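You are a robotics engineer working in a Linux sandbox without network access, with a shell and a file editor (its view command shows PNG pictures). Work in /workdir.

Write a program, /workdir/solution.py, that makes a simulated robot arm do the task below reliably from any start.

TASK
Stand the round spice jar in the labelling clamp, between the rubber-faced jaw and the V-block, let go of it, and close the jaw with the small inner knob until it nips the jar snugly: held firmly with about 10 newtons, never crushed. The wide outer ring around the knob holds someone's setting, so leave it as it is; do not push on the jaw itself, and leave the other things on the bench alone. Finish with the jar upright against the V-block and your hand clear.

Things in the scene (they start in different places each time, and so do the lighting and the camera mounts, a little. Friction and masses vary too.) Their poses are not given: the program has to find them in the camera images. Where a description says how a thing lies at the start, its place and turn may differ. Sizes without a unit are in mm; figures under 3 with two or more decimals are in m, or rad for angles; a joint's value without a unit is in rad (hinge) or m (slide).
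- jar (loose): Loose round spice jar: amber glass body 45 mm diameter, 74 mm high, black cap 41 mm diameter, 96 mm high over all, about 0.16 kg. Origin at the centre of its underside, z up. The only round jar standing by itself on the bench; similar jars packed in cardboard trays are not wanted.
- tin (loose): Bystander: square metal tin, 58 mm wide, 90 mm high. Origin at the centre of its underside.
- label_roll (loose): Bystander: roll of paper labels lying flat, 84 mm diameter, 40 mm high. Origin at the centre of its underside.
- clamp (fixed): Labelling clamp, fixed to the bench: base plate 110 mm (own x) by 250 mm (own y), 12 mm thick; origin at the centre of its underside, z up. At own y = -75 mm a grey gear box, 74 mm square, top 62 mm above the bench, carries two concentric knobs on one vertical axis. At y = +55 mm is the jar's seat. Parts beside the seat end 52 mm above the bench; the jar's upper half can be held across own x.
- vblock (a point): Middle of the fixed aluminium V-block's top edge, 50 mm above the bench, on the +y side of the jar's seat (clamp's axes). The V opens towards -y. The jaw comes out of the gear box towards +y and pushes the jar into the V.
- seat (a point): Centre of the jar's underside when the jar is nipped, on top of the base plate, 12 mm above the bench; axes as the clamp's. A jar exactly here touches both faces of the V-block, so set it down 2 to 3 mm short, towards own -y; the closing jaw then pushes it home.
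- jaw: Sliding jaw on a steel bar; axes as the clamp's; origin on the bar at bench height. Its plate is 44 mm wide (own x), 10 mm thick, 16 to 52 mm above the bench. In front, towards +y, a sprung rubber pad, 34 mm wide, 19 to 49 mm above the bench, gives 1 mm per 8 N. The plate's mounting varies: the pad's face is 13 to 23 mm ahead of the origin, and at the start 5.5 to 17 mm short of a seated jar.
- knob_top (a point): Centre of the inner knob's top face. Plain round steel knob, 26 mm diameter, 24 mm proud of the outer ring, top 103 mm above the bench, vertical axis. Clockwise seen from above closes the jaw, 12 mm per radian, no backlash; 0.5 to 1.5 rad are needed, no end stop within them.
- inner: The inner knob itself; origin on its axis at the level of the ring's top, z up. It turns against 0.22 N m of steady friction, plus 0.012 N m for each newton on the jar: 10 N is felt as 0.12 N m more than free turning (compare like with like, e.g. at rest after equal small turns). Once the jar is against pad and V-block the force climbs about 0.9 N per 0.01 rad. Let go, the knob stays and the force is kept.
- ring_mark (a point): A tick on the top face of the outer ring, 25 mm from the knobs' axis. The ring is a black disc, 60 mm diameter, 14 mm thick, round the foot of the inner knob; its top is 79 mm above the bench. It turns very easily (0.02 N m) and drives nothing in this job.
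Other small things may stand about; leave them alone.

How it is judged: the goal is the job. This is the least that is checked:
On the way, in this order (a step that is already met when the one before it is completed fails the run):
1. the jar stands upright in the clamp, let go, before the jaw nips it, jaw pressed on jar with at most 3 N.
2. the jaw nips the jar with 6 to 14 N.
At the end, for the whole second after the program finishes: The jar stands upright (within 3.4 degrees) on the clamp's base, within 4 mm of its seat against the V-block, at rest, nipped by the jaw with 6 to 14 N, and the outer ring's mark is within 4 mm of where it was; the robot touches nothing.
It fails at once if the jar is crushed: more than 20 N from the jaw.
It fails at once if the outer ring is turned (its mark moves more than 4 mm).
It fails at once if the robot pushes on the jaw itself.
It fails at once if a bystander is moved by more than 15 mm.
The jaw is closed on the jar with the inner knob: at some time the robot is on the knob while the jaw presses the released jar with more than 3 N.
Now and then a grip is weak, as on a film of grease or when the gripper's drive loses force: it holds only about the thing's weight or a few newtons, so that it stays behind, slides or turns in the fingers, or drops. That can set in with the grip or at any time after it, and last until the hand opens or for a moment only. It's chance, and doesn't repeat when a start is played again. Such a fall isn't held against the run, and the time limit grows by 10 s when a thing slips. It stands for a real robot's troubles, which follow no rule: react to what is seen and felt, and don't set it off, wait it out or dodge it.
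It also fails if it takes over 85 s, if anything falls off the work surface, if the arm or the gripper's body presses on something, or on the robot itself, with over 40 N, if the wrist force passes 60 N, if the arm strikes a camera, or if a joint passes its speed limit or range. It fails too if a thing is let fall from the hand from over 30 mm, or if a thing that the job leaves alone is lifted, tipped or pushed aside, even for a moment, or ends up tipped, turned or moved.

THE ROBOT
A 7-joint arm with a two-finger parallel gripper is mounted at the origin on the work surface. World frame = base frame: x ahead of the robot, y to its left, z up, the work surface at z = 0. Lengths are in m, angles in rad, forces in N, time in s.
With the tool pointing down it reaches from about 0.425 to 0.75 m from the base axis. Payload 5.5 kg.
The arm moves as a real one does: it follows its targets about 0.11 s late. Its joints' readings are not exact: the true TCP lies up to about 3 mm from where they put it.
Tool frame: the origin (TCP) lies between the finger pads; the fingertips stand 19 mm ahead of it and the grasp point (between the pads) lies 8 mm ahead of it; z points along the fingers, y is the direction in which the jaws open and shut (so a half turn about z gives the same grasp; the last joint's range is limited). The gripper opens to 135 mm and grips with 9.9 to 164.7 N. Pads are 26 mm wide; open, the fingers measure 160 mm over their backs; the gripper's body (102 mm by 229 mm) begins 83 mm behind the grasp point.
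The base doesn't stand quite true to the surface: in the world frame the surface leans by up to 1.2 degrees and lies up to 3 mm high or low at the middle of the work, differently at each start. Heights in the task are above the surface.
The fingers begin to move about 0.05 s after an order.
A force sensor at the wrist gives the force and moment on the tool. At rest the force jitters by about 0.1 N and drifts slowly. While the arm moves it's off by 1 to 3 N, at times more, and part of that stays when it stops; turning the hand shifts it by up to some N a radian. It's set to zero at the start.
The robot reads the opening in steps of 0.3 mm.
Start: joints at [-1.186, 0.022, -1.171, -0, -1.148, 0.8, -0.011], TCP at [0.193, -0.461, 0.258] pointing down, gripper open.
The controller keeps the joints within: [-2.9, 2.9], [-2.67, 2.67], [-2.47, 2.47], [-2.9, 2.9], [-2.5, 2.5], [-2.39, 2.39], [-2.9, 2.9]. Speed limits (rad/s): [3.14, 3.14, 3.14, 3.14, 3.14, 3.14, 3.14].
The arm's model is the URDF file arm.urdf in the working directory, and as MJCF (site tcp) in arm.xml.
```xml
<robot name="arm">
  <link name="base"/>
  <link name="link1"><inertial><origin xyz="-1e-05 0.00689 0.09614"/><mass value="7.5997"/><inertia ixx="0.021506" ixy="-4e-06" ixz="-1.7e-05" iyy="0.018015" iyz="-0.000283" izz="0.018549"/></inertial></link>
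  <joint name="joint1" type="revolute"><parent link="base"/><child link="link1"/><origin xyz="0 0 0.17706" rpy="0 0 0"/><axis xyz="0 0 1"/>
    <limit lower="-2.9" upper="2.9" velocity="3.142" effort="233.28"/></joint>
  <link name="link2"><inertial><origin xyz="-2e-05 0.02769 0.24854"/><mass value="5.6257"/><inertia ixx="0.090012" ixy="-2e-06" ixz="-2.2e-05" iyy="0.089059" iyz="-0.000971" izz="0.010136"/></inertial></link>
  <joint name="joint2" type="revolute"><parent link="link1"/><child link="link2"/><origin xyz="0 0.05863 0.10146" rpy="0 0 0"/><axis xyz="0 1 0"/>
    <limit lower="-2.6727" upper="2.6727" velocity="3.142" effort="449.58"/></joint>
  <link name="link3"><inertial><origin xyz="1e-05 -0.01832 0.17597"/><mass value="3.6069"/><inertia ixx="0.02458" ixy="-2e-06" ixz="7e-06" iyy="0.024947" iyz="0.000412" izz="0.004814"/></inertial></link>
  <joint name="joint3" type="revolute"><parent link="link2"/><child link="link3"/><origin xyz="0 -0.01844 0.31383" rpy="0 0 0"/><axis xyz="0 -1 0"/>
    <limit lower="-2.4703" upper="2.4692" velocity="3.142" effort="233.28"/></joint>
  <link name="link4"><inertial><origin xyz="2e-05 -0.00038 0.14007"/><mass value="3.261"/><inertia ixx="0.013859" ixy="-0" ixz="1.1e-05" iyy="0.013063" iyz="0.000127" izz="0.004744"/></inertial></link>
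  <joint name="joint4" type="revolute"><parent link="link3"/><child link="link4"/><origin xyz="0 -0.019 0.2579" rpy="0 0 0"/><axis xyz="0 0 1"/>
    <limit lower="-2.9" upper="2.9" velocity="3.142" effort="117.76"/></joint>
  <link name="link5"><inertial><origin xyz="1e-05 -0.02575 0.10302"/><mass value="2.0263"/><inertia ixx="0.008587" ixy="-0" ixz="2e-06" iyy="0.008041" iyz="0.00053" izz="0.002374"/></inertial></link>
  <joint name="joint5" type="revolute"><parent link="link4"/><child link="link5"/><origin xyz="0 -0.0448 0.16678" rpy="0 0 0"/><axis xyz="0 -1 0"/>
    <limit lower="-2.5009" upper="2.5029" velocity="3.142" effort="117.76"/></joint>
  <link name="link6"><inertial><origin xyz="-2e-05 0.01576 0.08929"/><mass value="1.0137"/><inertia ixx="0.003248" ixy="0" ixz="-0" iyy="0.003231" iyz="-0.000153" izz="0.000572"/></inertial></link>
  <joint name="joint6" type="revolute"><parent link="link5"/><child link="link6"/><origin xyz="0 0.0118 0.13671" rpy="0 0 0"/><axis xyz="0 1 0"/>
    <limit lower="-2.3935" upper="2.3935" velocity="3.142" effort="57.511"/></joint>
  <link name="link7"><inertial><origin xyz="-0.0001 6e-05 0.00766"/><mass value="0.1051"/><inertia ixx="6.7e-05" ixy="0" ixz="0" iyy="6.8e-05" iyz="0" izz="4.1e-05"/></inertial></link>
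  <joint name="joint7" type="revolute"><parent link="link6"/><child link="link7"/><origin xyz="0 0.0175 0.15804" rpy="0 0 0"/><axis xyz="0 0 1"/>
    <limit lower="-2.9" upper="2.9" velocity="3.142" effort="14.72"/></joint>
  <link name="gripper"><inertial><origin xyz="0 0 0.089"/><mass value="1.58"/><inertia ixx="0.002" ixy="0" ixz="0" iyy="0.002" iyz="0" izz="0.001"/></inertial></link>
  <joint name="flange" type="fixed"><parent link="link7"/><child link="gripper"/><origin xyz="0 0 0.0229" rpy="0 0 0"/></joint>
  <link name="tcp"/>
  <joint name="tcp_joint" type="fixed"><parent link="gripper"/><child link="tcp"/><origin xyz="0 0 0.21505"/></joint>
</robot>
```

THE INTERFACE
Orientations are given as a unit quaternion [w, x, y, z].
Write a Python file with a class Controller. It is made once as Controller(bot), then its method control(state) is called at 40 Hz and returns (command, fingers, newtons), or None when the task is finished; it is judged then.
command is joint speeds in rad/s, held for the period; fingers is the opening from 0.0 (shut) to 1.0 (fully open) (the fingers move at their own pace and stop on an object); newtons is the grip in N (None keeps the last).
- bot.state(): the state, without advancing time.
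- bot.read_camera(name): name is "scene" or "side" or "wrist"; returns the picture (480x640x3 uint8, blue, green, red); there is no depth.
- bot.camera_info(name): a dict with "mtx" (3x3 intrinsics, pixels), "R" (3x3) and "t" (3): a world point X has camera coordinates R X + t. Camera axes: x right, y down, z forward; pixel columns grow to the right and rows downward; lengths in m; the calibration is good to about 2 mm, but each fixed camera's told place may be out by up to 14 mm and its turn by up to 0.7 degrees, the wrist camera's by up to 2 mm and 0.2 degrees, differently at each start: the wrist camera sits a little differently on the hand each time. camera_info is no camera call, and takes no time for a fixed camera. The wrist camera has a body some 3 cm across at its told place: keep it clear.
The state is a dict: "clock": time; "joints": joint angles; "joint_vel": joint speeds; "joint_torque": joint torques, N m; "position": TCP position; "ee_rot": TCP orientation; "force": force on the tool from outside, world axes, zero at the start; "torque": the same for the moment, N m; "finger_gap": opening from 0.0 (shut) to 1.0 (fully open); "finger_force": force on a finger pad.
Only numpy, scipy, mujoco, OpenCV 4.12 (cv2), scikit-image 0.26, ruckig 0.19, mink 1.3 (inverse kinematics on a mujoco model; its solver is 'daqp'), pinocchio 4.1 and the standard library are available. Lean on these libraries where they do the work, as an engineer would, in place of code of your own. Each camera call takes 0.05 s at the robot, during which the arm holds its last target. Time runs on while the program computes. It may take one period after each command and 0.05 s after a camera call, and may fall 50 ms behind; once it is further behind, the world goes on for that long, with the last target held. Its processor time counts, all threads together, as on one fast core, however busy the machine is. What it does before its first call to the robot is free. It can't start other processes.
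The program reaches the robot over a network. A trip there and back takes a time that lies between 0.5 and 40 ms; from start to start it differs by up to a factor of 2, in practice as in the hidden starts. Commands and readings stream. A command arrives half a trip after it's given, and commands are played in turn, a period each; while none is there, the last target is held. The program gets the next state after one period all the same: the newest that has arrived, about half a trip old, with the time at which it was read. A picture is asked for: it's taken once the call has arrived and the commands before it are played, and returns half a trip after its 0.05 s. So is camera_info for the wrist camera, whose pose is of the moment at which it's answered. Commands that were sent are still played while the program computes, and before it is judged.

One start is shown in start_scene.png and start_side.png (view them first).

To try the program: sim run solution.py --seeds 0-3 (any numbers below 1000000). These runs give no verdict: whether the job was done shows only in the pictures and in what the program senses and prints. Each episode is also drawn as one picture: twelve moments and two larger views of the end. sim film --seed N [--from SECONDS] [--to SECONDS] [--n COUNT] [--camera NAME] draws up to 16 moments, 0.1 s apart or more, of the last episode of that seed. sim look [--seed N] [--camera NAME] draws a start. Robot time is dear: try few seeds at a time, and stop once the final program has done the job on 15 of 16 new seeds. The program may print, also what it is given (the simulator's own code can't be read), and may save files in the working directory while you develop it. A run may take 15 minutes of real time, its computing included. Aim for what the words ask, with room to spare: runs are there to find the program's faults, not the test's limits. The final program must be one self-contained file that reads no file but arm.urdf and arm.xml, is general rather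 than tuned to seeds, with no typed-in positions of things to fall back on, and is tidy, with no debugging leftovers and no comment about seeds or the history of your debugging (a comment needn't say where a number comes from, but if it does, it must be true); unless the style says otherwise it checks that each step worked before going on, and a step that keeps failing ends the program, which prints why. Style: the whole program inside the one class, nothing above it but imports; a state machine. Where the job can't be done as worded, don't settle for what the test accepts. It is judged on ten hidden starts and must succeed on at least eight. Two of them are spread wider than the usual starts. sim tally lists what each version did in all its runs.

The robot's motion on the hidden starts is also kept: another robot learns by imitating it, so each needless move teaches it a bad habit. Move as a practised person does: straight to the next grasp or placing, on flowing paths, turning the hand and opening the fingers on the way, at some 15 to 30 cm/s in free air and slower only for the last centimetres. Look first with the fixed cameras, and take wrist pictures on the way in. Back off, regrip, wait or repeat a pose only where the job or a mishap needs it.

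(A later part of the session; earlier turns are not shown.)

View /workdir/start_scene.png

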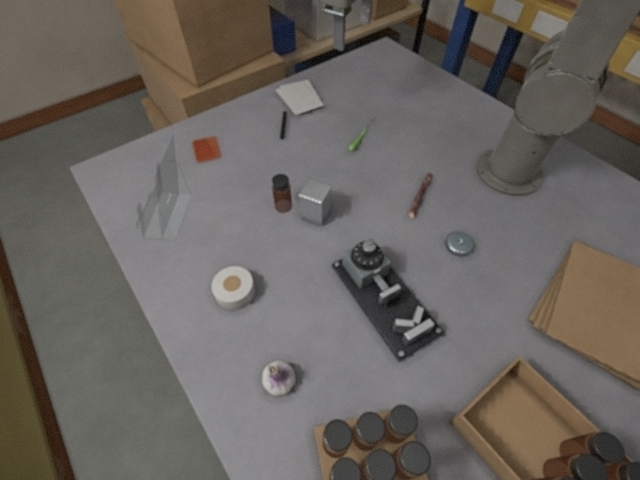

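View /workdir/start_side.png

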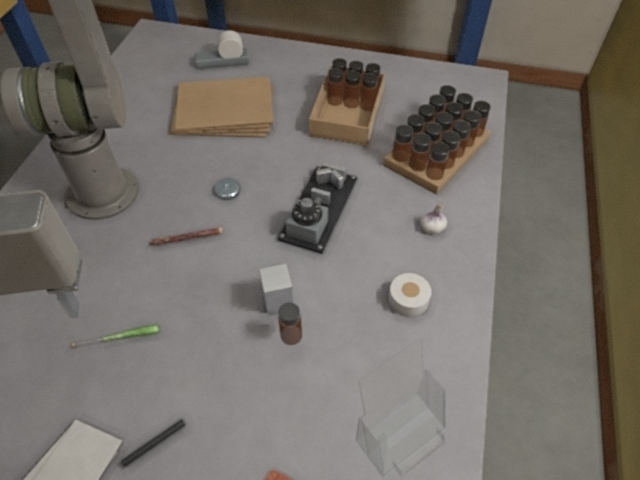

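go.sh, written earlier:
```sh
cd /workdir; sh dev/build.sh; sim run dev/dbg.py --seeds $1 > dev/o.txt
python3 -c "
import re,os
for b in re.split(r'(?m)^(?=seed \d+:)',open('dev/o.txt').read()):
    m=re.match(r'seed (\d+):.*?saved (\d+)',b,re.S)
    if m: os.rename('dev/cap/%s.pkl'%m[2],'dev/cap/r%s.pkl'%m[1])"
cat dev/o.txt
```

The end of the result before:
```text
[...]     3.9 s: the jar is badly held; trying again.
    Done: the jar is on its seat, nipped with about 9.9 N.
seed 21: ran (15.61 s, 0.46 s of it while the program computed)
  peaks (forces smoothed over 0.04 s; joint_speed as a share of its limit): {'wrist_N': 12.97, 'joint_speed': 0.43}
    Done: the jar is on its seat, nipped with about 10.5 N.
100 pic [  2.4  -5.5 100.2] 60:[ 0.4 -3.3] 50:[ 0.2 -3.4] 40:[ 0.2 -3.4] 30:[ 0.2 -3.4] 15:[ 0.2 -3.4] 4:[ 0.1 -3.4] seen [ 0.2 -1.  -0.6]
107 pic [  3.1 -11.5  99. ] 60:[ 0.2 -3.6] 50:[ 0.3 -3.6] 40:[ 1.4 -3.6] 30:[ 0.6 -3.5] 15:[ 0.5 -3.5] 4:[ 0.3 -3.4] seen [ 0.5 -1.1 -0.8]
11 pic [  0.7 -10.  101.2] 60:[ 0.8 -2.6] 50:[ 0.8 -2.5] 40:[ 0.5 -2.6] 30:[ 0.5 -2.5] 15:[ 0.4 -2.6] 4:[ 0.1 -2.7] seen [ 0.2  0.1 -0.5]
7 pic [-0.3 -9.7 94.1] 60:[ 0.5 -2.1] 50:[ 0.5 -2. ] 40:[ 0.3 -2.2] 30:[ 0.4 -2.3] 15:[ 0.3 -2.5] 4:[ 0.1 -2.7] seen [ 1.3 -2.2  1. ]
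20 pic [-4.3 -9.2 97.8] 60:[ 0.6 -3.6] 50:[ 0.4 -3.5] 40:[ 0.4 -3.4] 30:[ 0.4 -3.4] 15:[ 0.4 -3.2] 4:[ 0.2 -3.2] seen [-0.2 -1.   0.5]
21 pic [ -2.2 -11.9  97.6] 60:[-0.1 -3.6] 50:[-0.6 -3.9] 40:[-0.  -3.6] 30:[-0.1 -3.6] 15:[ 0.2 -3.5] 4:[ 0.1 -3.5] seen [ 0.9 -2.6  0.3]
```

```bash
cd /workdir && cat dev/head.py dev/core.py dev/states.py
```

```bash
cd /workdir && cat dev/motion.py dev/vis.py; cat dev/t4.py dev/go.sh
```

```text
from collections import deque
from itertools import product
from types import SimpleNamespace

import cv2
import mink
import mujoco
import numpy as np
import ruckig
from scipy.spatial.transform import Rotation


class Controller:
    """Stands the spice jar in the clamp and nips it by feel with the inner knob.

    A state machine: each state is a generator that yields once per control period and returns
    the next state's name. Things are located by fitting their known edges to the pictures.
    The hand frame is the tool frame turned over: z up, x towards the wrist camera.
    """

    PERIOD = 0.025
    TIME_LIMIT = 82.0
    MAX_TRIES = 6
    REACH = (0.30, 0.85)            # distances from the base at which things are looked for
    FULL_OPENING = 0.135
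    FINGERTIP = 0.019               # below the TCP
    PICTURE_AGE = 0.061             # when a camera call returns
    BODY_ROW = 357.7                # the gripper's edge in the wrist picture, with a true mount
    MOUNT_PER_ROW = 0.00021         # shift of the camera that moves that edge by one row
    ACCELERATION = np.array([0.8, 0.8, 0.8, 4.0, 1.5, 1.5])
    FLIP = np.diag([1.0, -1.0, -1.0, 1.0])

    JAR_WIDTH = 0.045
    CAP_WIDTH = 0.041
    JAR_HEIGHT = 0.096
    JAR_HOLD = 0.065                # TCP above the jar's underside
    LYING_HOLD = (0.056, 0.009)     # a fallen jar: grip along its axis, TCP behind that point
    JAR_GRIP = 17.0
    CARRY_HEIGHT = 0.130            # jar's underside above the bench: clears knob and tin

    SEAT = np.array([0.0, 0.055, 0.012])        # in the clamp's frame
    KNOB_TOP = np.array([0.0, -0.075, 0.103])
    KNOB_WIDTH = 0.026
    KNOB_DEPTH = 0.017              # fingertips below the knob's top, 7 mm above the ring
    KNOB_GRIP = 38.0
    KNOB_LOAD = 40.0                # side load on the knob at which the hand lets go
    KNOB_TRAIL = 0.007              # how far short of its target a slow turn ends
    JAW_PER_RAD = 0.012
    FREE_TORQUE = 0.22
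    TORQUE_PER_NEWTON = 0.012
    NEWTONS_PER_RAD = 90.0
    NIP = 10.0

    def __init__(self, bot):
        cv2.setNumThreads(1)
        self.bot = bot
        jar = [(0, 0, 0, 74, 22.3), (0, 0, 74, 96, 20)]
        self.jar_shape = self.shape(
            cylinders=jar, rims=[(0, 0, 0, 22.3), (0, 0, 74, 22.3), (0, 0, 96, 19.9)])
        self.glass_shape = self.shape(cylinders=jar, rims=[(0, 0, 0, 22.3), (0, 0, 75, 20)])
        self.tin_shape = self.shape(boxes=[(0, 0, 0, 90, 58, 58, 0)])
        self.roll_shape = self.shape(cylinders=[(0, 0, 0, 40, 42)],
                                     rims=[(0, 0, 0, 42), (0, 0, 40, 42)])
        screws = [(x, y) for x in (-46, 46) for y in (-116, 116)]
        self.clamp_shape = self.shape(
            boxes=[(0, 0, 0, 12, 110, 250, 0), (0, -75, 12, 62, 74, 74, 0),     # plate, gear box
                   (0, 101.5, 12, 50, 60, 14, 0),                               # V-block
                   (17.4, 77.6, 12, 50, 34, 12, -35), (-17.4, 77.6, 12, 50, 34, 12, 35)],
            cylinders=[(0, -75, 62, 64.5, 34), (0, -75, 65, 79, 29.8),          # flange, ring
                       (0, -75, 79, 103, 12.8),                                 # knob
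                       *[(x, y, 12, 14.5, 4.8) for x, y in screws]],
            rims=[(0, -75, 62, 34), (0, -75, 79, 29.6), (0, -75, 103, 12.8),
                  *[(x, y, 14.5, 4.8) for x, y in screws]])
        self.jaw_shape = self.shape(boxes=[(0, -14.7, 16, 52, 44, 10, 0)])      # y = 0: pad's face

        model = mujoco.MjModel.from_xml_path("arm.xml")
        self.arm = mink.Configuration(model)
        self.tcp_task = mink.FrameTask("tcp", "site", position_cost=1.0, orientation_cost=0.5)
        self.posture_task = mink.PostureTask(model, cost=0.002 * np.array([0, 1, 1, 2, 1, 1, 0]))
        self.limits = [mink.ConfigurationLimit(model, min_distance_from_limits=0.05),
                       mink.VelocityLimit(model, {f"joint{i}": 2.4 for i in range(1, 8)})]

        self.now = bot.state()
        self.trace = deque([self.now], maxlen=80)
        self.arm.update(self.now["joints"])
        self.posture_task.set_target(self.now["joints"])
        hand = self.hand_pose(self.now)
        self.wrist_mtx, camera = self.calibration("wrist")
        self.mount = np.linalg.inv(hand) @ camera
        self.mount_checked = False

        # The goal is x, y, z, yaw and two lean angles. x and y keep in step; the rest run freely.
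        self.goal = np.array([*hand[:3, 3], self.heading(hand), 0.0, 0.0])
        self.planned = self.goal.copy()
        self.planners = []
        for axes, timing in (([0, 1], ruckig.Synchronization.Phase),
                             ([2, 3, 4, 5], ruckig.Synchronization.No)):
            order = ruckig.InputParameter(len(axes))
            order.synchronization = timing
            order.max_acceleration = self.ACCELERATION[axes]
            order.max_jerk = 8 * self.ACCELERATION[axes]
            self.planners.append((axes, ruckig.Ruckig(len(axes), self.PERIOD), order,
                                  ruckig.OutputParameter(len(axes))))
        self.rates = np.full(6, 0.1)
        self.rest_offset = np.zeros(3)  # from the hand's target to where it comes to rest
        self.opening, self.grip = self.FULL_OPENING, self.JAR_GRIP

        self.jar = self.clamp = None    # poses in the world
        self.first_views = None         # the fixed cameras' pictures before the arm moved
        self.free_spot = None           # where the jar stood at first
        self.obstacles = None           # rows of x, y, radius, height
        self.gripped = None             # the jar's pose in the hand as it was gripped
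        self.held = None                # the same, as last seen
        self.jaw_gap = None             # from the pad to a seated jar
        self.free_torque = self.FREE_TORQUE
        self.nip = 0.0
        self.tries = {}
        self.states = {state.__name__: state for state in (
            self.survey, self.reach_jar, self.grip_jar, self.carry, self.place, self.reach_knob,
            self.tighten, self.withdraw,
            self.slipped, self.put_down, self.regain_jar, self.right_jar, self.give_up)}
        self.running = self.survey()

    def control(self, state):
        self.observe(state)
        if state["clock"] > self.TIME_LIMIT:
            print("Stopped: out of time.")
            return None
        while True:
            try:
                next(self.running)
                return self.drive(), self.opening / self.FULL_OPENING, self.grip
            except StopIteration as finished:
                if finished.value == "end":
                    return None
                self.note('state', finished.value)  #DBG
                self.running = self.states[finished.value]()

    def retry(self, state, trouble):
        """The state that deals with a trouble, unless that trouble keeps coming back."""
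        self.tries[trouble] = self.tries.get(trouble, 0) + 1
        if self.tries[trouble] >= self.MAX_TRIES:
            print(f"Giving up: {trouble}, {self.MAX_TRIES} times.")
            return "give_up"
        print(f"{self.now['clock']:.1f} s: {trouble}; trying again.")
        return state

    # ------------------------------------------------------------------ states

    def survey(self):
        """Find the jar, the clamp and what stands near the jar with the fixed cameras."""
        views = self.first_views = self.fixed_views()
        self.clamp = self.find_clamp(views)
        self.jar = self.find_jar(views, [np.eye(4)])
        if self.clamp is None or self.jar is None:
            return self.retry("survey", "the fixed cameras do not show both jar and clamp")
        self.free_spot = self.jar[:3, 3]
        self.obstacles = self.find_obstacles(views, self.jar[:3, 3], 0.12)
        yield
        return "reach_jar"

    def reach_jar(self):
        """Swoop to just above the jar, correcting by a wrist picture on the way."""
        above = (0, 0, self.JAR_HEIGHT + self.FINGERTIP + 0.025)
        place = self.apply(self.jar, (0, 0, self.JAR_HOLD))
        yaws = [self.yaw_across_clamp() + 0.2 * k for k in sorted(range(-15, 16), key=abs)]
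        yaw = max((yaw for yaw in yaws if abs(self.wrist_angle(place, yaw)) < 2.75),
                  key=lambda yaw: min(self.clearance(self.pose(place, yaw)), 0.015))
        self.note('yaw', yaw - yaws[0], self.clearance(self.pose(place, yaws[0])))  #DBG
        self.opening, self.grip = self.JAR_WIDTH + 0.022, self.JAR_GRIP
        self.aim(self.apply(self.jar, above), yaw, (0, 0))
        yield from self.until_within(0.065)
        jar = self.see_jar(self.wrist_view(), self.jar, 0.04, least=0.45)
        if jar is None:
            return self.retry("regain_jar", "the wrist camera does not show the jar")
        self.jar = jar
        self.aim(self.apply(jar, above))
        yield from self.until_lined_up(0.35)
        return "grip_jar"

    def grip_jar(self):
        """Go down around the jar, with a last look at it, and close the fingers."""
        hold = (0, 0, self.JAR_HOLD)
        self.aim(self.apply(self.jar, hold), speed=0.2)
        yield from self.until_within(0.035)
        jar = self.see_jar(self.wrist_view(), self.jar, 0.008)
        if jar is None:
            return self.retry("regain_jar", "the jar is not between the fingers")
        self.jar = jar
        self.aim(self.apply(jar, hold), speed=0.12)
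        if not (yield from self.until_within(0.0003, guard=12)):
            return self.retry("regain_jar", "the hand met something on its way to the jar")
        yield from self.settle()
        if not (yield from self.close_on(self.JAR_WIDTH)):
            return self.retry("regain_jar", "the fingers did not close on the jar")
        hand = self.hand_pose(self.now)
        self.rest_offset = np.clip(hand[:3, 3] - self.planned[:3], -0.001, 0.001)
        self.gripped = self.pose((np.linalg.inv(hand) @ self.jar)[:3, 3])
        self.held = self.gripped.copy()
        return "carry"

    def carry(self):
        """Lift the jar over the knob to just above its seat, watching that it comes along."""
        top = self.CARRY_HEIGHT - self.held[2, 3]
        self.aim((*self.goal[:2], top))
        if not (yield from self.carry_on(0.055, least_force=0.75 * self.grip)):
            return "slipped"
        self.aim(yaw=self.yaw_across_clamp())
        self.aim((*self.over_seat(0)[:2], top), climb=0.28)
        onward = self.remaining()[:3] * (1, 1, 0)
        onward /= max(np.linalg.norm(onward), 0.02)
        # Keep sinking, and arrive a little short: joints that stop or reverse stick for a moment.
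        for distance, reach, short in ((0.08, 0.03, 0.004), (0.0005, 0.012, 0.0)):
            if not (yield from self.carry_on(distance, axes=2)):
                return "slipped"
            view = self.wrist_view()
            if not (self.has_jar() and self.see_held_jar(view)):
                return "slipped"
            seen = self.see_clamp(view, reach)
            if seen and self.jaw_gap is None:
                self.jaw_gap = self.see_jaw_gap(view)
            swing = self.lean(self.pose(yaw=self.goal[3]) @ self.held)
            self.aim(lean=-swing if np.linalg.norm(swing) > 0.06 else (0, 0))
            self.aim(self.over_seat(0.045) - short * onward, climb=0.06)
        if not seen:
            return self.retry("carry", "the wrist camera does not show the clamp")
        return "place" if (yield from self.carry_on(0.018)) else "slipped"

    def place(self):
        """Lower the jar between jaw and V-block until the base plate is felt, and let go."""
        width = self.gap()
        height = yield from self.touch_down(self.over_seat(0), 0.006)
        if height > 0.006:
            yield from self.wait(0.3)
            slid = not self.still_holds(width)
            if self.has_jar():
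                self.see_held_jar(self.wrist_view())
            if self.has_jar() and self.goal[2] > self.over_seat(0)[2] + 0.008:
                if slid:
                    return self.retry("place", "the jar slid as it was lowered")
                return self.retry("carry", "the jar caught on the clamp")
            print(f"{self.now['clock']:.1f} s: the jar slipped down into the clamp.")
        yield from self.release(self.JAR_WIDTH + 0.02)
        return "reach_knob"

    def reach_knob(self):
        """Hop over to the knob, winding the wrist back on the way, and check the jar."""
        self.aim((*self.goal[:2], self.over_knob(0.035)[2]))
        yield from self.until_within(0.04)
        self.aim(self.over_knob(0.035), lean=(0, 0), speed=0.22, climb=0.2)
        yield from self.until_within(0.1, axes=2)
        turn = (0.017 if self.jaw_gap is None else self.jaw_gap) / self.JAW_PER_RAD + 0.4
        wind_back = max(0.0, self.wrist_angle(self.goal, self.goal[3]) + turn - 2.8)
        self.aim(yaw=self.goal[3] + wind_back, speed=0.22, climb=0.2)
        yield from self.until_within(0.04, axes=2)
        self.opening = self.KNOB_WIDTH + 0.018
        self.aim(self.over_knob(0.022), speed=0.22)
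        while np.linalg.norm(self.remaining()[:3]) > 0.0005 or abs(self.remaining()[3]) > 0.005:
            yield
        seen, standing = self.inspect_clamp()
        if not seen:
            return self.retry("reach_knob", "the wrist camera does not show the knob")
        if not standing:
            return self.retry("regain_jar", "the jar does not stand in the clamp")
        self.aim(self.over_knob(0), speed=0.08)
        if not (yield from self.until_within(0.0002, guard=8)):
            return self.retry("reach_knob", "the hand met something on its way to the knob")
        yield from self.settle()
        return "tighten"

    def tighten(self):
        """Grip the knob and turn until its torque has risen by the nip's share."""
        self.grip = 10.0
        if not (yield from self.close_on(self.KNOB_WIDTH)):
            yield from self.release(self.KNOB_WIDTH + 0.018)
            return self.retry("reach_knob", "the fingers did not close on the knob")
        untouched = [s for s in self.trace if s["finger_gap"] * self.FULL_OPENING > 0.032][-8:]
        force_zero, torque_zero = (np.mean([s[key] for s in untouched], axis=0)
                                   for key in ("force", "torque"))
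        self.note('pinch', (self.now['position'] - self.goal[:3]) * 1000, self.now['force'])  #DBG
        self.grip = self.KNOB_GRIP
        # A slightly raised target keeps the arm from settling its weight onto the knob.
        self.aim(self.goal[:3] + (0, 0, 0.0005))
        trouble = yield from self.turn_knob(force_zero, torque_zero)
        self.brake()
        yield from self.release(self.KNOB_WIDTH + 0.018)
        return self.retry("reach_knob", trouble) if trouble else "withdraw"

    def turn_knob(self, force_zero, torque_zero):
        """Turn briskly up to the jar, then slowly into the nip; returns what went wrong, if any."""
        start = self.goal[3]
        contact = (self.jaw_gap or 0.0) / self.JAW_PER_RAD
        furthest = end = 1.7 if self.jaw_gap is None else max(contact, 0) + 0.3
        slowest = 0.06 if contact < 0.05 and self.jaw_gap is not None else 0.13
        angles, torques, resting = np.empty(0), np.empty(0), 0
        while resting < 7:
            hand = self.hand_pose(self.now)
            angles = np.append(angles, self.wrap(start - self.heading(hand)))
            torques = np.append(torques, (self.now["torque"] - torque_zero) @ hand[:3, 2])
            self.knob_log.append((self.now['clock'], angles[-1], torques[-1], *self.now['force'], 0, 0, 0, self.now['finger_force'], contact))  #DBG
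            slack = torques[-4:].mean() < 0.16 or self.now["finger_force"] < 0.5 * self.grip
            if slack and len(angles) > 12 and angles[-4] > 0.02:
                return "the knob slipped in the fingers"
            if np.linalg.norm(self.felt("force", 2) - force_zero) > self.KNOB_LOAD:
                return "the hand bears too hard on the knob"
            if self.arm.q[6] > 2.83:
                return "the wrist ran out of turn"
            if resting < 4:
                self.feel_nip(angles, torques)
            ordered = start - self.planned[3]
            if not resting:
                rising = self.nip > (4 if angles[-1] > contact - 0.2 else 8)
                nipped = angles[-6:].mean() + (self.NIP - self.nip) / self.NEWTONS_PER_RAD
                end = max(nipped + self.KNOB_TRAIL, ordered) if rising else furthest
            if resting or end - ordered < 0.002:
                resting += 1
            self.aim(yaw=start - end, spin=np.clip(2.5 * (contact - 0.03 - ordered), slowest, 0.7))
            yield
        self.note('nip', self.nip, self.free_torque, 'turned', angles[-1], 'past contact', angles[-1] - contact)  #DBG
        return None if self.nip > self.NIP - 3 else "the nip was not felt"

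    def feel_nip(self, angles, torques):
        """The force on the jar: the latest torque, less that of free turning a little earlier."""
        free = (angles > 0.04) & (angles > angles[-1] - 0.45) & (angles < angles[-1] - 0.14)
        if free.sum() >= 10:
            self.free_torque = np.clip(np.median(torques[free]),
                                       self.FREE_TORQUE - 0.03, self.FREE_TORQUE + 0.05)
        self.nip = (torques[-6:].mean() - self.free_torque) / self.TORQUE_PER_NEWTON

    def withdraw(self):
        """Lift the hand clear and see that the jar is seated with the jaw against it."""
        self.aim(self.over_knob(0.07), speed=0.2)
        yield from self.settle()
        _, standing = self.inspect_clamp()
        if not standing or np.linalg.norm(self.off_seat(self.jar)[:2]) > 0.004:
            print("Stopped: the knob has tightened, but the jar is not seen on its seat.")
        elif self.jaw_gap is not None and self.jaw_gap > -0.0003:
            return self.retry("reach_knob", "the jaw's pad is not pressed in")
        else:
            print(f"Done: the jar is on its seat, nipped with about {self.nip:.1f} N.")
        return "end"

    # ------------------------------------------------------------------ states after a mishap

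    def slipped(self):
        """Stop, and feel and see what is left of the hold on the jar."""
        self.brake()
        yield from self.settle()
        yield from self.wait(0.1)
        seen = self.has_jar() and self.see_held_jar(self.wrist_view())
        if not self.has_jar():
            return self.retry("regain_jar", "the jar slipped out of the fingers")
        if seen and np.linalg.norm(self.goal[:2] - self.jar[:2, 3]) > 0.015:
            return self.retry("carry", "the jar slid in the fingers")
        return self.retry("put_down", "the jar is badly held")

    def put_down(self):
        """Stand a badly held jar back where it was taken from, if it has left, and let go."""
        place = self.jar[:3, 3] - self.apply(self.pose(yaw=self.goal[3]), self.held[:3, 3])
        if np.linalg.norm(place[:2] - self.goal[:2]) > 0.015:
            self.aim((*self.goal[:2], place[2] + self.CARRY_HEIGHT + 0.03))
            yield from self.until_within(0.03)
            self.aim((*place[:2], self.goal[2]), lean=(0, 0))
            yield from self.until_lined_up(0.2)
        if self.goal[2] > place[2] + 0.005:
            yield from self.touch_down(place, 0.009)
        yield from self.release(self.JAR_WIDTH + 0.022)
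        yield from self.wait(0.3)       # the jar may rock
        return "grip_jar"

    def regain_jar(self):
        """Let go, rise, and look where the jar has got to."""
        self.brake()
        yield from self.release(self.JAR_WIDTH + 0.022)
        self.aim((*self.goal[:2], max(self.goal[2], 0.155)))
        yield from self.until_within(0.002)
        view = self.wrist_view()
        last = self.jar if self.jar[2, 2] > 0.9 else self.pose((*self.jar[:2, 3], 0))
        for likely in (last, self.clamp @ self.pose(self.SEAT)):
            jar = self.see_jar(view, likely, 0.03)
            if jar is not None:
                break
        else:
            self.aim((*self.goal[:2], 0.26), lean=(0, 0))
            yield from self.settle()
            lying = self.pose((-0.037, 0, self.JAR_WIDTH / 2), lean=(0, np.pi / 2))
            attitudes = [self.pose(yaw=yaw) @ lying for yaw in np.radians(range(0, 360, 20))]
            views = [self.wrist_view(), *self.fixed_views()]
            jar = self.find_jar(views, [np.eye(4), *attitudes])
            for v in views: self.note('lost', jar, sorted(self.dbg)[-2:], view=v, items=[('jar', jar)])  #DBG
            if jar is None:
                return self.retry("regain_jar", "the jar is not seen on the bench")
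            self.obstacles = self.find_obstacles(self.first_views, jar[:3, 3], 0.28)
            yield
        self.jar = jar
        if jar[2, 2] < 0.9:
            return "right_jar"
        return "reach_knob" if self.jaw_gap is not None and self.in_clamp(jar) else "reach_jar"

    def right_jar(self):
        """Take a fallen jar with the hand leant towards its cap, and stand it on the bench."""
        for distance, reach in ((0.14, 0.04), (0.07, 0.015)):
            plan = self.plan_righting()
            if plan is None:
                print("Giving up: the jar lies where the hand cannot take it safely.")
                return "give_up"
            take, stand = plan
            self.aim((*self.backed_off(take, distance)[:2], self.goal[2]), take[3], take[4:])
            yield from self.until_lined_up(0.3)
            self.aim(self.backed_off(take, distance))
            yield from self.settle()
            jar = self.see_lying_jar(self.wrist_view(), reach)
            if jar is None:
                return self.retry("regain_jar", "the fallen jar is not where it was")
            self.jar = jar
        take, stand = self.plan_righting() or plan
        self.grip = 1.5 * self.JAR_GRIP
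        self.aim(take[:3], take[3], take[4:], speed=0.1)
        reached = yield from self.until_within(0.0003, guard=10)
        yield from self.settle()
        if not (reached and (yield from self.close_on(self.JAR_WIDTH))):
            return self.retry("regain_jar", "the fingers missed the fallen jar")
        self.aim((*take[:2], 0.18))
        yield from self.until_within(0.05)
        self.aim((*stand[:2], 0.18), stand[3], stand[4:], climb=0.2)
        yield from self.until_lined_up(0.2)
        yield from self.touch_down(stand[:3], 0.009)
        stood = self.has_jar()
        yield from self.release(self.JAR_WIDTH + 0.022)
        self.aim(self.backed_off(stand, 0.05) + (0, 0, 0.07))
        yield from self.until_within(0.02)
        if not stood:
            return self.retry("regain_jar", "the fallen jar slipped out of the fingers")
        along, behind = self.LYING_HOLD
        self.jar = self.pose(self.backed_off(stand, -behind) - (0, 0, along))
        self.aim(self.apply(self.jar, (0, 0, 0.16)), lean=(0, 0))
        yield from self.until_lined_up(0.3)
        return "reach_jar"

    def give_up(self):
        """Stop, lifting the hand clear unless it holds the jar."""
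        self.brake()
        if not self.has_jar():
            yield from self.release(max(self.opening, self.gap()))
            self.aim((*self.goal[:2], max(self.goal[2], 0.16)))
        yield from self.settle()
        return "end"
```

```text
    # ------------------------------------------------------------------ places

    def over_seat(self, height):
        """TCP position that holds the jar at a height over the spot just short of its seat."""
        # The jar tends to land nearer the V-block than aimed: allow for it if the jaw leaves room.
        short = 0.003 if (self.jaw_gap or 0) < 0.008 else 0.0036
        underside = self.apply(self.clamp, self.SEAT + (0, -short, height))
        hand = self.pose(yaw=self.goal[3], lean=self.goal[4:])
        return underside - self.apply(hand, self.held[:3, 3])

    def over_knob(self, height):
        """TCP position at a height over the grip on the knob."""
        place = self.KNOB_TOP + (0, 0, self.FINGERTIP - self.KNOB_DEPTH + height)
        return self.apply(self.clamp, place) - self.rest_offset

    def off_seat(self, jar):
        return self.apply(np.linalg.inv(self.clamp), jar[:3, 3]) - self.SEAT

    def in_clamp(self, jar):
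        """Whether a jar stands where the jaw will push it home."""
        x, y, z = self.off_seat(jar)
        return abs(x) < 0.005 and -0.018 < y < 0.003 and abs(z) < 0.008 and jar[2, 2] > 0.995

    @staticmethod
    def wrist_angle(place, yaw):
        """Roughly the last joint's angle for an upright hand at a place."""
        return np.arctan2(place[1], place[0]) + np.pi - yaw

    def yaw_across_clamp(self):
        """The nearest yaw with the fingers across the clamp, as far as the wrist allows."""
        yaw = self.goal[3] + self.wrap(self.heading(self.clamp) + np.pi / 2 - self.goal[3], np.pi)
        wrist = self.wrist_angle(self.apply(self.clamp, self.SEAT), yaw)
        return yaw + wrist - np.clip(wrist, -2.7, 2.7)

    def clearance(self, hand):
        """Least distance from the obstacles to fingers (open for the jar), gripper and camera."""
        points = [(x, y * side, z) for x in (-0.013, 0.013) for side in (-1, 1)
                  for y, z in ((0.033, -0.019), (0.046, -0.019), (0.05, 0.02))]
        points += [(x, y, z) for x, z in ((-0.051, 0.075), (0, 0.06), (0.051, 0.075))
                   for y in np.linspace(-0.115, 0.115, 9)]
        points = self.apply(hand, points + [(0.1, 0, 0.16)])[:, None]
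        beside = np.linalg.norm(points[..., :2] - self.obstacles[:, :2], axis=2)
        gaps = np.maximum(beside - self.obstacles[:, 2], points[..., 2] - self.obstacles[:, 3])
        return min(gaps.min(), points[-1, 0, 2] - 0.03)

    def goal_pose(self, goal):
        return self.pose(goal[:3], goal[3], goal[4:])

    def backed_off(self, goal, distance):
        return self.apply(self.goal_pose(goal), (0, 0, distance))

    def can_follow(self, goals):
        """Whether the arm can go through the goals in turn, well inside its joints' ranges."""
        arm = mink.Configuration(self.arm.model, self.arm.q)
        for first, last in zip([self.planned, *goals], goals):
            for goal in [*np.linspace(first, last, 12), last, last]:
                self.step_arm(arm, self.goal_pose(goal), 0.2)
            margin = arm.model.jnt_range[:, 1] - np.abs(arm.q)
            if np.linalg.norm(self.tcp_task.compute_error(arm)) > 0.001 or margin.min() < 0.15:
                return False
        return True

    def plan_righting(self):
        """Goals at which to take the fallen jar and to stand it up, or None if there is no room."""
        def goal(point, yaw, bearing, tilt):
            result = np.array([*point, yaw, -tilt * np.sin(bearing), tilt * np.cos(bearing)])
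            result[:3] = self.backed_off(result, self.LYING_HOLD[1])
            return result

        def roomy(goal):
            return all(self.clearance(self.goal_pose(goal) @ self.pose((0, 0, back))) > 0.008
                       for back in (0, 0.04, 0.08))

        axis = self.jar[:3, 2]
        bearing, fall = np.arctan2(axis[1], axis[0]), np.arccos(axis[2])
        point = self.apply(self.jar, (0, 0, self.LYING_HOLD[0]))
        height = np.clip(point[2] - self.JAR_WIDTH / 2, -0.008, 0.008) + self.LYING_HOLD[0]
        yaws = sorted(bearing + np.pi * np.arange(-1, 4), key=lambda yaw: abs(yaw - self.goal[3]))
        turns = sorted(np.linspace(-3, 3, 13), key=abs)
        for tilt, yaw in product(np.radians([45, 35, 55, 25, 15]), yaws[:3]):
            take = goal(point, yaw, bearing, tilt)
            if roomy(take) and self.can_follow([take]):
                for spot, turn in product((point, self.free_spot), turns):
                    stand = goal((*spot[:2], height), yaw + turn, bearing + turn, tilt - fall)
                    if roomy(stand) and self.can_follow([take, stand]):
                        return take, stand
        return None

    # ------------------------------------------------------------------ motion and touch

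    def observe(self, state):
        self.now = state
        if state["clock"] > self.trace[-1]["clock"]:
            self.trace.append(state)

    def felt(self, key, count):
        """Mean of the latest readings."""
        return np.mean([state[key] for state in list(self.trace)[-count:]], axis=0)

    def hand_pose(self, state):
        T = self.pose(state["position"])
        T[:3, :3] = Rotation.from_quat(state["ee_rot"], scalar_first=True).as_matrix()
        return T @ self.FLIP

    def remaining(self):
        return self.goal - self.planned

    def aim(self, position=None, yaw=None, lean=None, speed=0.28, climb=None, spin=None):
        """Give the hand a new goal; the motion under way blends into it."""
        if position is not None:
            self.goal[:3] = position
        if yaw is not None:
            self.goal[3] = yaw
        if lean is not None:
            self.goal[4:] = lean
        left = np.abs(self.remaining())
        duration = max(np.linalg.norm(left[:3]) / speed, 0.01)
        self.rates = np.clip(left / duration, [0.25 * speed] * 3 + [0.15] * 3,
                             [speed] * 3 + [1.6, 0.7, 0.7])
        self.rates[2:4] = climb or self.rates[2], spin or self.rates[3]

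    def halt(self):
        """End a slow move where the hand really is, taking back the lead that its target has."""
        self.goal[:3] = self.planned[:3] = self.now["position"] - self.rest_offset
        for axes, _, order, _ in self.planners:
            order.current_velocity = order.current_acceleration = np.zeros(len(axes))

    def brake(self):
        """Bring a fast move smoothly to rest."""
        for axes, _, order, _ in self.planners:
            stop = ruckig.InputParameter(len(axes))
            stop.control_interface = ruckig.ControlInterface.Velocity
            stop.synchronization = ruckig.Synchronization.No
            stop.current_position = self.planned[axes]
            stop.current_velocity = order.current_velocity
            stop.max_acceleration, stop.max_jerk = order.max_acceleration, order.max_jerk
            path = ruckig.Trajectory(len(axes))
            ruckig.Ruckig(len(axes)).calculate(stop, path)
            order.current_acceleration = np.zeros(len(axes))
            self.goal[axes] = path.at_time(path.duration)[0]

    def drive(self):
        """Joint speeds for the next step of the planned path."""
        for axes, planner, order, step in self.planners:
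            order.current_position = self.planned[axes]
            order.target_position = self.goal[axes]
            order.max_velocity = self.rates[axes]
            planner.update(order, step)
            step.pass_to_input(order)
            self.planned[axes] = step.new_position
        return self.step_arm(self.arm, self.goal_pose(self.planned), self.PERIOD)

    def step_arm(self, arm, hand, seconds):
        """Move a model of the arm towards a hand pose; returns the joint speeds."""
        self.tcp_task.set_target(mink.SE3.from_matrix(hand @ self.FLIP))
        speeds = mink.solve_ik(arm, [self.tcp_task, self.posture_task], seconds, "daqp",
                               damping=1e-4, limits=self.limits)
        arm.integrate_inplace(speeds, seconds)
        return speeds

    def wait(self, seconds):
        for _ in range(round(seconds / self.PERIOD)):
            yield

    def until_within(self, distance, axes=3, guard=np.inf):
        """Go on until the goal is near; halts and returns False if pushed up by guard newtons."""
        unloaded = self.felt("force", 20)[2]
        while np.linalg.norm(self.remaining()[:axes]) > distance:
            if self.felt("force", 2)[2] - unloaded > guard:
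                self.halt()
                return False
            yield
        return True

    def settle(self):
        """Let the arm, which runs behind its targets, reach the goal."""
        while np.abs(self.remaining()).max() > 0.0002:
            yield
        yield from self.wait(0.1)

    def until_lined_up(self, seconds):
        """Go on until the hand is nearly turned and that long from being over its goal."""
        step = self.planners[0][3]
        yield
        while (step.trajectory.duration - step.time > seconds
               or np.abs(self.remaining()[3:]).max() > 0.1):
            yield

    def carry_on(self, distance, axes=3, least_force=0.0):
        """Go on until the goal is near; False at once if the hold on the jar changes."""
        width = self.gap()
        while np.linalg.norm(self.remaining()[:axes]) > distance:
            yield
            if not self.still_holds(width) or self.now["finger_force"] < least_force:
                return False
        return True

    def touch_down(self, place, doubt):
        """Lower the jar until it is felt to stand, which is due within doubt of the TCP place.

        Stops as well if the jar slips. Returns how far above that place the hand stopped.
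        """
        unloaded, width = self.felt("force", 20)[2], self.gap()
        for depth, speed, push in ((-doubt / 4, 0.08, 6.0), (doubt, 1.7 * doubt, 3.5)):
            self.aim((*self.goal[:2], place[2] - depth), speed=0.1, climb=speed)
            while abs(self.remaining()[2]) > 0.0003:
                if self.felt("force", 2)[2] - unloaded > push or not self.still_holds(width):
                    self.halt()
                    self.note('touch', (self.now["position"] - place) * 1000, self.felt('force', 2))  #DBG
                    return self.now["position"][2] - place[2]
                # Aim past the place by part of what joint friction keeps the hand off it.
                miss = place[:2] - self.now["position"][:2]
                self.goal[:2] = place[:2] + np.clip(0.6 * miss, -0.001, 0.001)
                yield
        self.note('no touch')  #DBG
        return -doubt

    def gap(self):
        return self.now["finger_gap"] * self.FULL_OPENING

    def gripping(self, width):
        return abs(self.gap() - width) < 0.0025 and self.now["finger_force"] > 1

    def has_jar(self):
        return self.gripping(self.JAR_WIDTH) or self.gripping(self.CAP_WIDTH)

    def still_holds(self, width):
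        return self.has_jar() and abs(self.gap() - width) < 0.0015

    def close_on(self, width):
        """Close the fingers, gently at the last; returns whether they hold that width."""
        self.opening = width + 0.005
        steady = 0
        for _ in self.wait(1.0):
            yield
            self.opening = max(self.opening - 0.001, width - 0.012)
            steady = steady + 1 if self.gripping(width) else 0
            if steady >= 3:
                self.opening = width - 0.012
                return True
        return False

    def release(self, opening):
        enough = (self.gap() + opening) / 2
        self.opening = opening
        for _ in self.wait(1.0):
            yield
            if self.gap() > enough - 0.001:
                break

    # ------------------------------------------------------------------ looking

    def calibration(self, name):
        """A camera's intrinsics and its pose in the world."""
        info = self.bot.camera_info(name)
        T = self.pose(info["t"])
        T[:3, :3] = info["R"]
        return info["mtx"], np.linalg.inv(T)

    def fixed_views(self):
        return [self.make_view(self.bot.read_camera(name), *self.calibration(name))
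                for name in ("scene", "side")]

    def wrist_view(self):
        """A wrist picture, posed as the hand was when it was taken, with the hand masked out."""
        before = self.now
        picture = self.bot.read_camera("wrist")
        self.observe(self.bot.state())
        if not self.mount_checked:
            self.check_mount(picture)
        share = 1 - self.PICTURE_AGE / max(self.now["clock"] - before["clock"], 0.04)
        first, last = (mink.SE3.from_matrix(self.hand_pose(s)) for s in (before, self.now))
        hand = first.plus(share * last.minus(first)).as_matrix()
        view = self.make_view(picture, self.wrist_mtx, hand @ self.mount)
        view.hand = hand
        view.free[345:] = 0
        inner = self.gap() / 2 - 0.003
        finger = [(inner, -0.021), (inner + 0.018, -0.021), (inner, 0.07), (inner + 0.025, 0.07)]
        carriage = [(y, z) for y in (inner + 0.01, inner + 0.09) for z in (0.058, 0.08)]
        for side, section in product((-1, 1), (finger, carriage)):
            self.mask(view, hand, [(x, side * y, z) for y, z in section for x in (-0.016, 0.016)])
        return view

    def check_mount(self, picture):
        """Correct the camera's place along the hand's x by where it sees the gripper's edge."""
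        rows = np.arange(340, 376)
        contrast = np.linalg.norm(np.gradient(picture[rows, 220:420].mean(axis=1), axis=0), axis=1)
        if contrast.max() > 1 + 5 * np.median(contrast):
            row = np.average(rows, weights=np.maximum(contrast - contrast.max() / 2, 0))
            self.mount[0, 3] += np.clip((row - self.BODY_ROW) * self.MOUNT_PER_ROW, -0.0025, 0.0025)
            self.mount_checked = True
            self.note('mount row', row)  #DBG

    def mask(self, view, T, corners):
        """Ignore the part of a picture that a convex body covers."""
        pixels = np.int32(self.project(view, self.apply(T, corners)))
        cv2.fillConvexPoly(view.free, cv2.convexHull(pixels), 0)

    def mask_jar(self, view, T):
        self.mask(view, T, self.jar_shape.points * [1.12, 1.12, 1])

    def see_jar(self, view, near, reach, least=0.6):
        """The pose of the jar standing within reach of a pose, or None."""
        _, rough = self.search(view, self.jar_shape, [near], reach, 0.002)
        jar, agree = max((self.fit(view, self.jar_shape, T, [0.004, 0.004, 0.004, 0.005, 0.005, 0])
                          for T in (rough, near)), key=lambda result: result[1])
        self.note('jar', jar, agree, self.off_seat(jar), view=view, items=[('jar', jar)])  #DBG
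        column, row = self.project(view, self.apply(jar, (0, 0, self.JAR_HEIGHT / 2)))
        if agree < least or not (10 < column < 630 and 0 < row < 330):
            return None
        # The cap must be on top; a doubtful outline must also have an amber wall.
        eye = self.apply(np.linalg.inv(jar), view.eye)[:2]
< truncated lines 313-456 >
... in np.array(rims) / 1000 if rims else cylinders[:, [0, 1, 3, 4]]:
            for a in np.linspace(0, 2 * np.pi, min(40, round(1800 * radius)), endpoint=False):
                points.append((x + radius * np.cos(a), y + radius * np.sin(a), z))
                tangents.append((-np.sin(a), np.cos(a), 0))
        for x, y, z0, z1, radius in cylinders:
            geoms.append(f'<geom type="cylinder" pos="{x} {y} {(z0 + z1) / 2}" '
                         f'size="{radius} {(z1 - z0) / 2}"/>')
        model = mujoco.MjModel.from_xml_string(
            f'<mujoco><worldbody>{"".join(geoms)}</worldbody></mujoco>')
        data = mujoco.MjData(model)
        mujoco.mj_forward(model, data)
        return SimpleNamespace(points=np.array(points), tangents=np.array(tangents),
                               cylinders=cylinders, model=model, data=data)

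    def outline(self, view, shape, T):
        """Points and tangents (own axes) of the edges that a shape at pose T shows to a view."""
        eye = self.apply(np.linalg.inv(T), view.eye)
        points, tangents = [shape.points], [shape.tangents]
        for x, y, z0, z1, radius in shape.cylinders:
            heights = np.arange(z0 + 0.004, z1 - 0.002, 0.005)
            dx, dy = eye[0] - x, eye[1] - y
            if len(heights) and np.hypot(dx, dy) > radius:
                for side in (-1, 1):
                    a = np.arctan2(dy, dx) + side * np.arccos(radius / np.hypot(dx, dy))
                    points.append([(x + radius * np.cos(a), y + radius * np.sin(a), z)
                                   for z in heights])
                    tangents.append([(0, 0, 1)] * len(heights))
        points, tangents = np.vstack(points), np.vstack(tangents)
        lengths = np.linalg.norm(points - eye, axis=1)
        geom = np.zeros(1, np.int32)
        hits = np.array([mujoco.mj_ray(shape.model, shape.data, eye, ray, None, 1, -1, geom)
                         for ray in (points - eye) / lengths[:, None]])
        seen = (hits < 0) | (hits > lengths - 0.001)
        return points[seen], tangents[seen]

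    # ------------------------------------------------------------------ vision

    @staticmethod
    def slope(image, faint):
        """Gradient vectors, of nearly unit length wherever they are well above faint."""
        dx, dy = (cv2.Sobel(image, cv2.CV_32F, i, 1 - i, scale=0.125) for i in (1, 0))
        norm = cv2.magnitude(dx, dy) + faint
        return cv2.merge([dx / norm, dy / norm])

    def make_view(self, picture, mtx, camera):
        """A picture with its projection; camera is the camera's pose in the world."""
        image = picture.astype(np.float32)
        _, green, red = cv2.split(np.log(cv2.GaussianBlur(image, (0, 0), 1.2) + 20))
        redness = red - green
        redness -= np.median(redness[:345:8, ::8])
        free = np.zeros(green.shape, np.uint8)
        free[3:-3, 3:-3] = 1
        return SimpleNamespace(image=image, redness=redness, slope=self.slope(green, 0.02),
                               free=free, eye=camera[:3, 3],
                               projection=np.asarray(mtx) @ np.linalg.inv(camera)[:3])

    def amber_view(self, view):
        """A view of the amber tint alone: grey things, even behind the glass, drop out."""
        _, green, red = cv2.split(view.image)
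        tint = red - green * np.median(red[:345:8, ::8] / (green[:345:8, ::8] + 0.01))
        tint = cv2.GaussianBlur(tint, (0, 0), 0.8)
        return SimpleNamespace(**{**vars(view), "image": np.maximum(400 + 10 * tint, 0),
                                  "slope": self.slope(cv2.blur(tint, (3, 3)), 1.0)})

    def project(self, view, points):
        p = self.apply(view.projection, points)
        return p[..., :2] / np.maximum(p[..., 2:], 0.01)

    @staticmethod
    def back_project(view, pixel, height):
        ray = np.linalg.solve(view.projection[:, :3], [*pixel, 1])
        return view.eye + ray * (height - view.eye[2]) / ray[2]

    @staticmethod
    def sample(image, pixels):
        """Image values at an array of pixel positions; zero outside the image."""
        grid = np.asarray(pixels, np.float32).reshape(-1, pixels.shape[-2], 2)
        values = cv2.remap(image, grid, None, cv2.INTER_LINEAR)
        return values.reshape(pixels.shape[:-1] + image.shape[2:])

    def edge_pixels(self, view, T, points, tangents):
        """Where edge points fall in the picture, and the edges' normals there."""
        pixels = self.project(view, self.apply(T, points))
        along = self.project(view, self.apply(T, points + 0.001 * tangents)) - pixels
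        along /= np.linalg.norm(along, axis=1, keepdims=True) + 1e-9
        return pixels, along[:, ::-1] * [1, -1]

    def search(self, view, shape, poses, reach, step):
        """Best (score, pose) of a shape's outline, sliding each pose over a horizontal grid."""
        ticks = np.arange(-reach, reach + step / 2, step)
        shifts = np.stack(np.meshgrid(ticks, ticks, [0.0]), axis=-1).reshape(-1, 3)
        slope = cv2.bitwise_and(view.slope, view.slope, mask=view.free)
        best = (-1.0, None)
        for T in poses:
            pixels, normals = self.edge_pixels(view, T, *self.outline(view, shape, T))
            middle = self.apply(T, shape.points.mean(axis=0))
            moves = self.project(view, middle + shifts) - self.project(view, middle)
            found = self.sample(slope, np.float32(pixels[::2]) + np.float32(moves[:, None]))
            nx, ny = np.float32(normals[::2].T)
            across = np.abs(found[..., 0] * nx + found[..., 1] * ny)
            along = np.abs(found[..., 0] * ny - found[..., 1] * nx)
            scores = (across - along).mean(axis=1)
            if scores.max() > best[0]:
                best = (float(scores.max()), self.pose(shifts[scores.argmax()]) @ T)
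        return best

    def match_edges(self, view, shape, T, reach):
        """Pair a shape's edge points with the picture's edges up to reach pixels away."""
        points, tangents = self.outline(view, shape, T)
        pixels, normals = self.edge_pixels(view, T, points, tangents)
        free = self.sample(view.free, pixels) > 0
        steps = np.arange(-reach - 1, reach + 1.1, 0.5)
        lines = pixels[:, None] + steps[:, None] * normals[:, None]
        beside = (normals[:, ::-1] * [1.5, -1.5])[:, None]
        profiles = sum(self.sample(view.image, lines + k * beside) for k in (-1, 0, 1))
        profiles = np.atleast_3d(np.sqrt(profiles / 3 + 10))
        strength = np.linalg.norm(profiles[:, 2:] - profiles[:, :-2], axis=2)
        before, here, after = strength[:, :-2], strength[:, 1:-1], strength[:, 2:]
        merit = here * ((here >= before) & (here > after)) * np.exp(-(steps[2:-2] / reach) ** 2)
        peak = np.arange(len(points)), merit.argmax(axis=1)
        bend = np.minimum(before[peak] - 2 * here[peak] + after[peak], -1e-6)
        offsets = steps[2:-2][peak[1]] + 0.25 * (before[peak] - after[peak]) / bend
        good = free & (merit[peak] > 0) & (here[peak] > 0.15)
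        return SimpleNamespace(points=points[good], normals=normals[good],
                               pixels=(pixels + offsets[:, None] * normals)[good],
                               weights=np.minimum(here[peak][good] / 0.8, 1), tried=free.sum())

    def fit(self, view, shape, prior, spread, reaches=(6, 3, 2)):
        """Refine a pose on the picture's edges; returns it and the share of edges that agree.

        spread says how far the pose may be from the prior: shifts and turns, in its own axes.
        """
        def moved(x):
            x = x * spread
            return prior @ self.pose(x[:3], x[5], x[3:5])

        def misses(x):
            pixels = self.project(view, self.apply(moved(x), match.points))
            return np.sum((pixels - match.pixels) * match.normals, axis=1)

        x = np.zeros(6)
        for reach in reaches:
            match = self.match_edges(view, shape, moved(x), reach)
            miss = misses(x)
            jacobian = np.array([(misses(x + d) - miss) / 0.01 for d in 0.01 * np.eye(6)])
            for _ in range(6):
                weighted = jacobian * match.weights / (1 + (4 * miss / reach) ** 2)
                change = np.linalg.solve(weighted @ jacobian.T + np.eye(6), -weighted @ miss - x)
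                x, miss = x + change, miss + change @ jacobian
        tried = max(match.tried, len(shape.points) / 5)
        return moved(x), np.sum(np.abs(misses(x)) < 1) / tried

    def find_clamp(self, views):
        """Rough pose of the clamp from the fixed cameras, or None."""
        grid = np.stack(np.meshgrid(np.arange(0, 0.95, 0.005), np.arange(-0.8, 0.8, 0.005),
                                    [0.03]), axis=-1)[:, :, 0]
        radius = np.linalg.norm(grid[..., :2], axis=2)
        busy = 0
        for view in views:
            grey_detail = np.linalg.norm(view.slope, axis=2) ** 2 - 2 * np.abs(view.redness)
            busy += cv2.GaussianBlur(self.sample(grey_detail, self.project(view, grid)), (0, 0), 9)
        busy[(radius < self.REACH[0]) | (radius > self.REACH[1])] = -np.inf
        for _ in range(4):
            spot = grid.reshape(-1, 3)[busy.argmax()] * [1, 1, 0]
            busy[np.linalg.norm(grid - spot, axis=2) < 0.08] = -np.inf
            turns = [self.pose(spot, yaw) for yaw in np.radians(np.arange(0, 360, 6))]
            for first in views:
                _, rough = self.search(first, self.clamp_shape, turns, 0.06, 0.005)
                near = [rough @ self.pose(yaw=yaw) for yaw in np.radians([-3, -1, 1, 3])]
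                scores, poses = zip(*(self.search(view, self.clamp_shape, near, 0.042, 0.003)
                                      for view in views))
                self.dbg = (spot, scores, poses)  #DBG
                if np.mean(scores) > 0.3:
                    mean = np.mean(poses, axis=0)
                    return self.pose(mean[:3, 3], self.heading(mean))
        return None

    def find_obstacles(self, views, centre, reach):
        """Rows of x, y, radius, height for the clamp's parts, and the tin and roll if near."""
        parts = [(-0.075, 0.053, 0.08), (-0.075, 0.015, 0.103), (0, 0.03, 0.052),
                 (0.085, 0.04, 0.05)] + [(y, 0.065, 0.012) for y in np.linspace(-0.08, 0.08, 4)]
        rows = [(*self.apply(self.clamp, (0, y, 0))[:2], *size) for y, *size in parts]
        tiles = np.arange(0.04 - reach, reach, 0.08)
        for shape, yaws, least, size in ((self.tin_shape, range(0, 90, 15), 0.32, (0.041, 0.09)),
                                         (self.roll_shape, [0], 0.48, (0.042, 0.04))):
            poses = [self.pose((centre[0] + x, centre[1] + y, 0), np.radians(yaw))
                     for x in tiles for y in tiles for yaw in yaws]
            for view, other in (views, views[::-1]):
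                _, T = self.search(view, shape, poses, 0.04, 0.004)
                turns = [T @ self.pose(yaw=yaw) for yaw in (-0.09, 0, 0.09)]
                score, T = self.search(view, shape, turns, 0.006, 0.002)
                support, U = self.search(other, shape, [T], 0.036, 0.002)
                if (score + support) / 2 > least:
                    rows.append((*(T + U)[:2, 3] / 2, *size))
                    break
        return np.array(rows)

    def amber_contrast(self, view, T):
        """How much redder a jar at pose T would be than its cap and the bench all round it."""
        body = self.apply(T, np.linspace((0, 0, 0.005), (0, 0, 0.05), 8))
        cap = self.apply(T, [(0, 0, 0.09)])
        angles = np.linspace(0, 2 * np.pi, 32, endpoint=False)
        middle = self.apply(T, (0, 0, self.JAR_HEIGHT / 2))
        sideways = np.linalg.svd([middle - view.eye])[2][1:]
        around = middle + 0.06 * np.column_stack([np.cos(angles), np.sin(angles)]) @ sideways
        body, cap, around = (self.sample(view.redness, self.project(view, points))
                             for points in (body, cap, around))
        return body.mean() - max(cap[0], np.percentile(around, 85))

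    def find_jar(self, views, attitudes):
        """Rough pose of the lone amber jar in one of the given attitudes, or None."""
        spots = []
        for view in views:
            mask = cv2.morphologyEx((view.redness > 0.07) * view.free, cv2.MORPH_OPEN,
                                    np.ones((5, 5)))
            _, _, stats, centres = cv2.connectedComponentsWithStats(mask)
            for area, centre in zip(stats[1:, cv2.CC_STAT_AREA], centres[1:]):
                spot = self.back_project(view, centre, 0.03)
                beside = self.back_project(view, centre + [np.sqrt(area), 0], 0.03)
                size = np.linalg.norm(beside - spot)
                if (0.02 < size < 0.08 and self.REACH[0] < np.hypot(*spot[:2]) < self.REACH[1]
                        and all(np.linalg.norm(spot - other) > 0.02 for other in spots)):
                    spots.append(spot)
        best = (0.45, None)
        self.dbg = []  #DBG
        for spot in spots:
            poses = [self.pose(spot * [1, 1, 0]) @ attitude for attitude in attitudes]
            (first, T), (second, U) = sorted((self.judge_jar(view, poses) for view in views),
                                             key=lambda result: -result[0])[:2]
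            self.dbg.append((round(float(first + second) / 2, 2), spot[:2].round(2).tolist()))  #DBG
            if (first + second) / 2 > best[0]:
                if second > first / 2 and T[:3, 2] @ U[:3, 2] > 0.9:
                    T[:3, 3] = (T[:3, 3] + U[:3, 3]) / 2
                best = ((first + second) / 2, T)
        return best[1]

    def judge_jar(self, view, poses):
        """Best (score, pose) of the jar near any of the poses, by outline and colour together."""
        found = [self.search(view, self.jar_shape, [T], 0.04, 0.0025) for T in poses]
        found = [(score, T if T[2, 2] > 0.9 else self.cap_end_first(view, T)) for score, T in found]
        return max(((score + 2 * min(self.amber_contrast(view, T), 0.1), T) for score, T in found),
                   key=lambda result: result[0])
exec(open('dev/lib.py').read())
np.set_printoptions(precision=1,linewidth=200)
for s in sys.argv[1:]:
    N,k,F=load(s); H={n[1]:n for n in N if n[0]=='held'}; C=[n for n in N if n[0]=='clamp']; n=[n for n in C if n[1] in H][-1]; h=H[n[1]]; held=np.linalg.inv(h[6])@h[7][0][1]; c.clamp=n[7][0][1]
    P=np.array([c.off_seat(c.hand_pose(f[0])@held)*1e3 for f in F if 0<f[0]['clock']-n[1]<1.6])
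    r=[x for x in C if x[1]>n[1]][0]; c.clamp=r[7][0][1]; j=[x for x in N if x[0]=='jar' and x[1]==r[1]][0]
    print(s,'pic',P[0],*[f'{z}:{P[np.argmax(P[:,2]<z),:2]}' for z in (60,50,40,30,15,4)],'seen',c.off_seat(j[7][0][1])*1e3)
cd /workdir; sh dev/build.sh; sim run dev/dbg.py --seeds $1 > dev/o.txt
python3 -c "
import re,os
for b in re.split(r'(?m)^(?=seed \d+:)',open('dev/o.txt').read()):
    m=re.match(r'seed (\d+):.*?saved (\d+)',b,re.S)
    if m: os.rename('dev/cap/%s.pkl'%m[2],'dev/cap/r%s.pkl'%m[1])"
cat dev/o.txt
```

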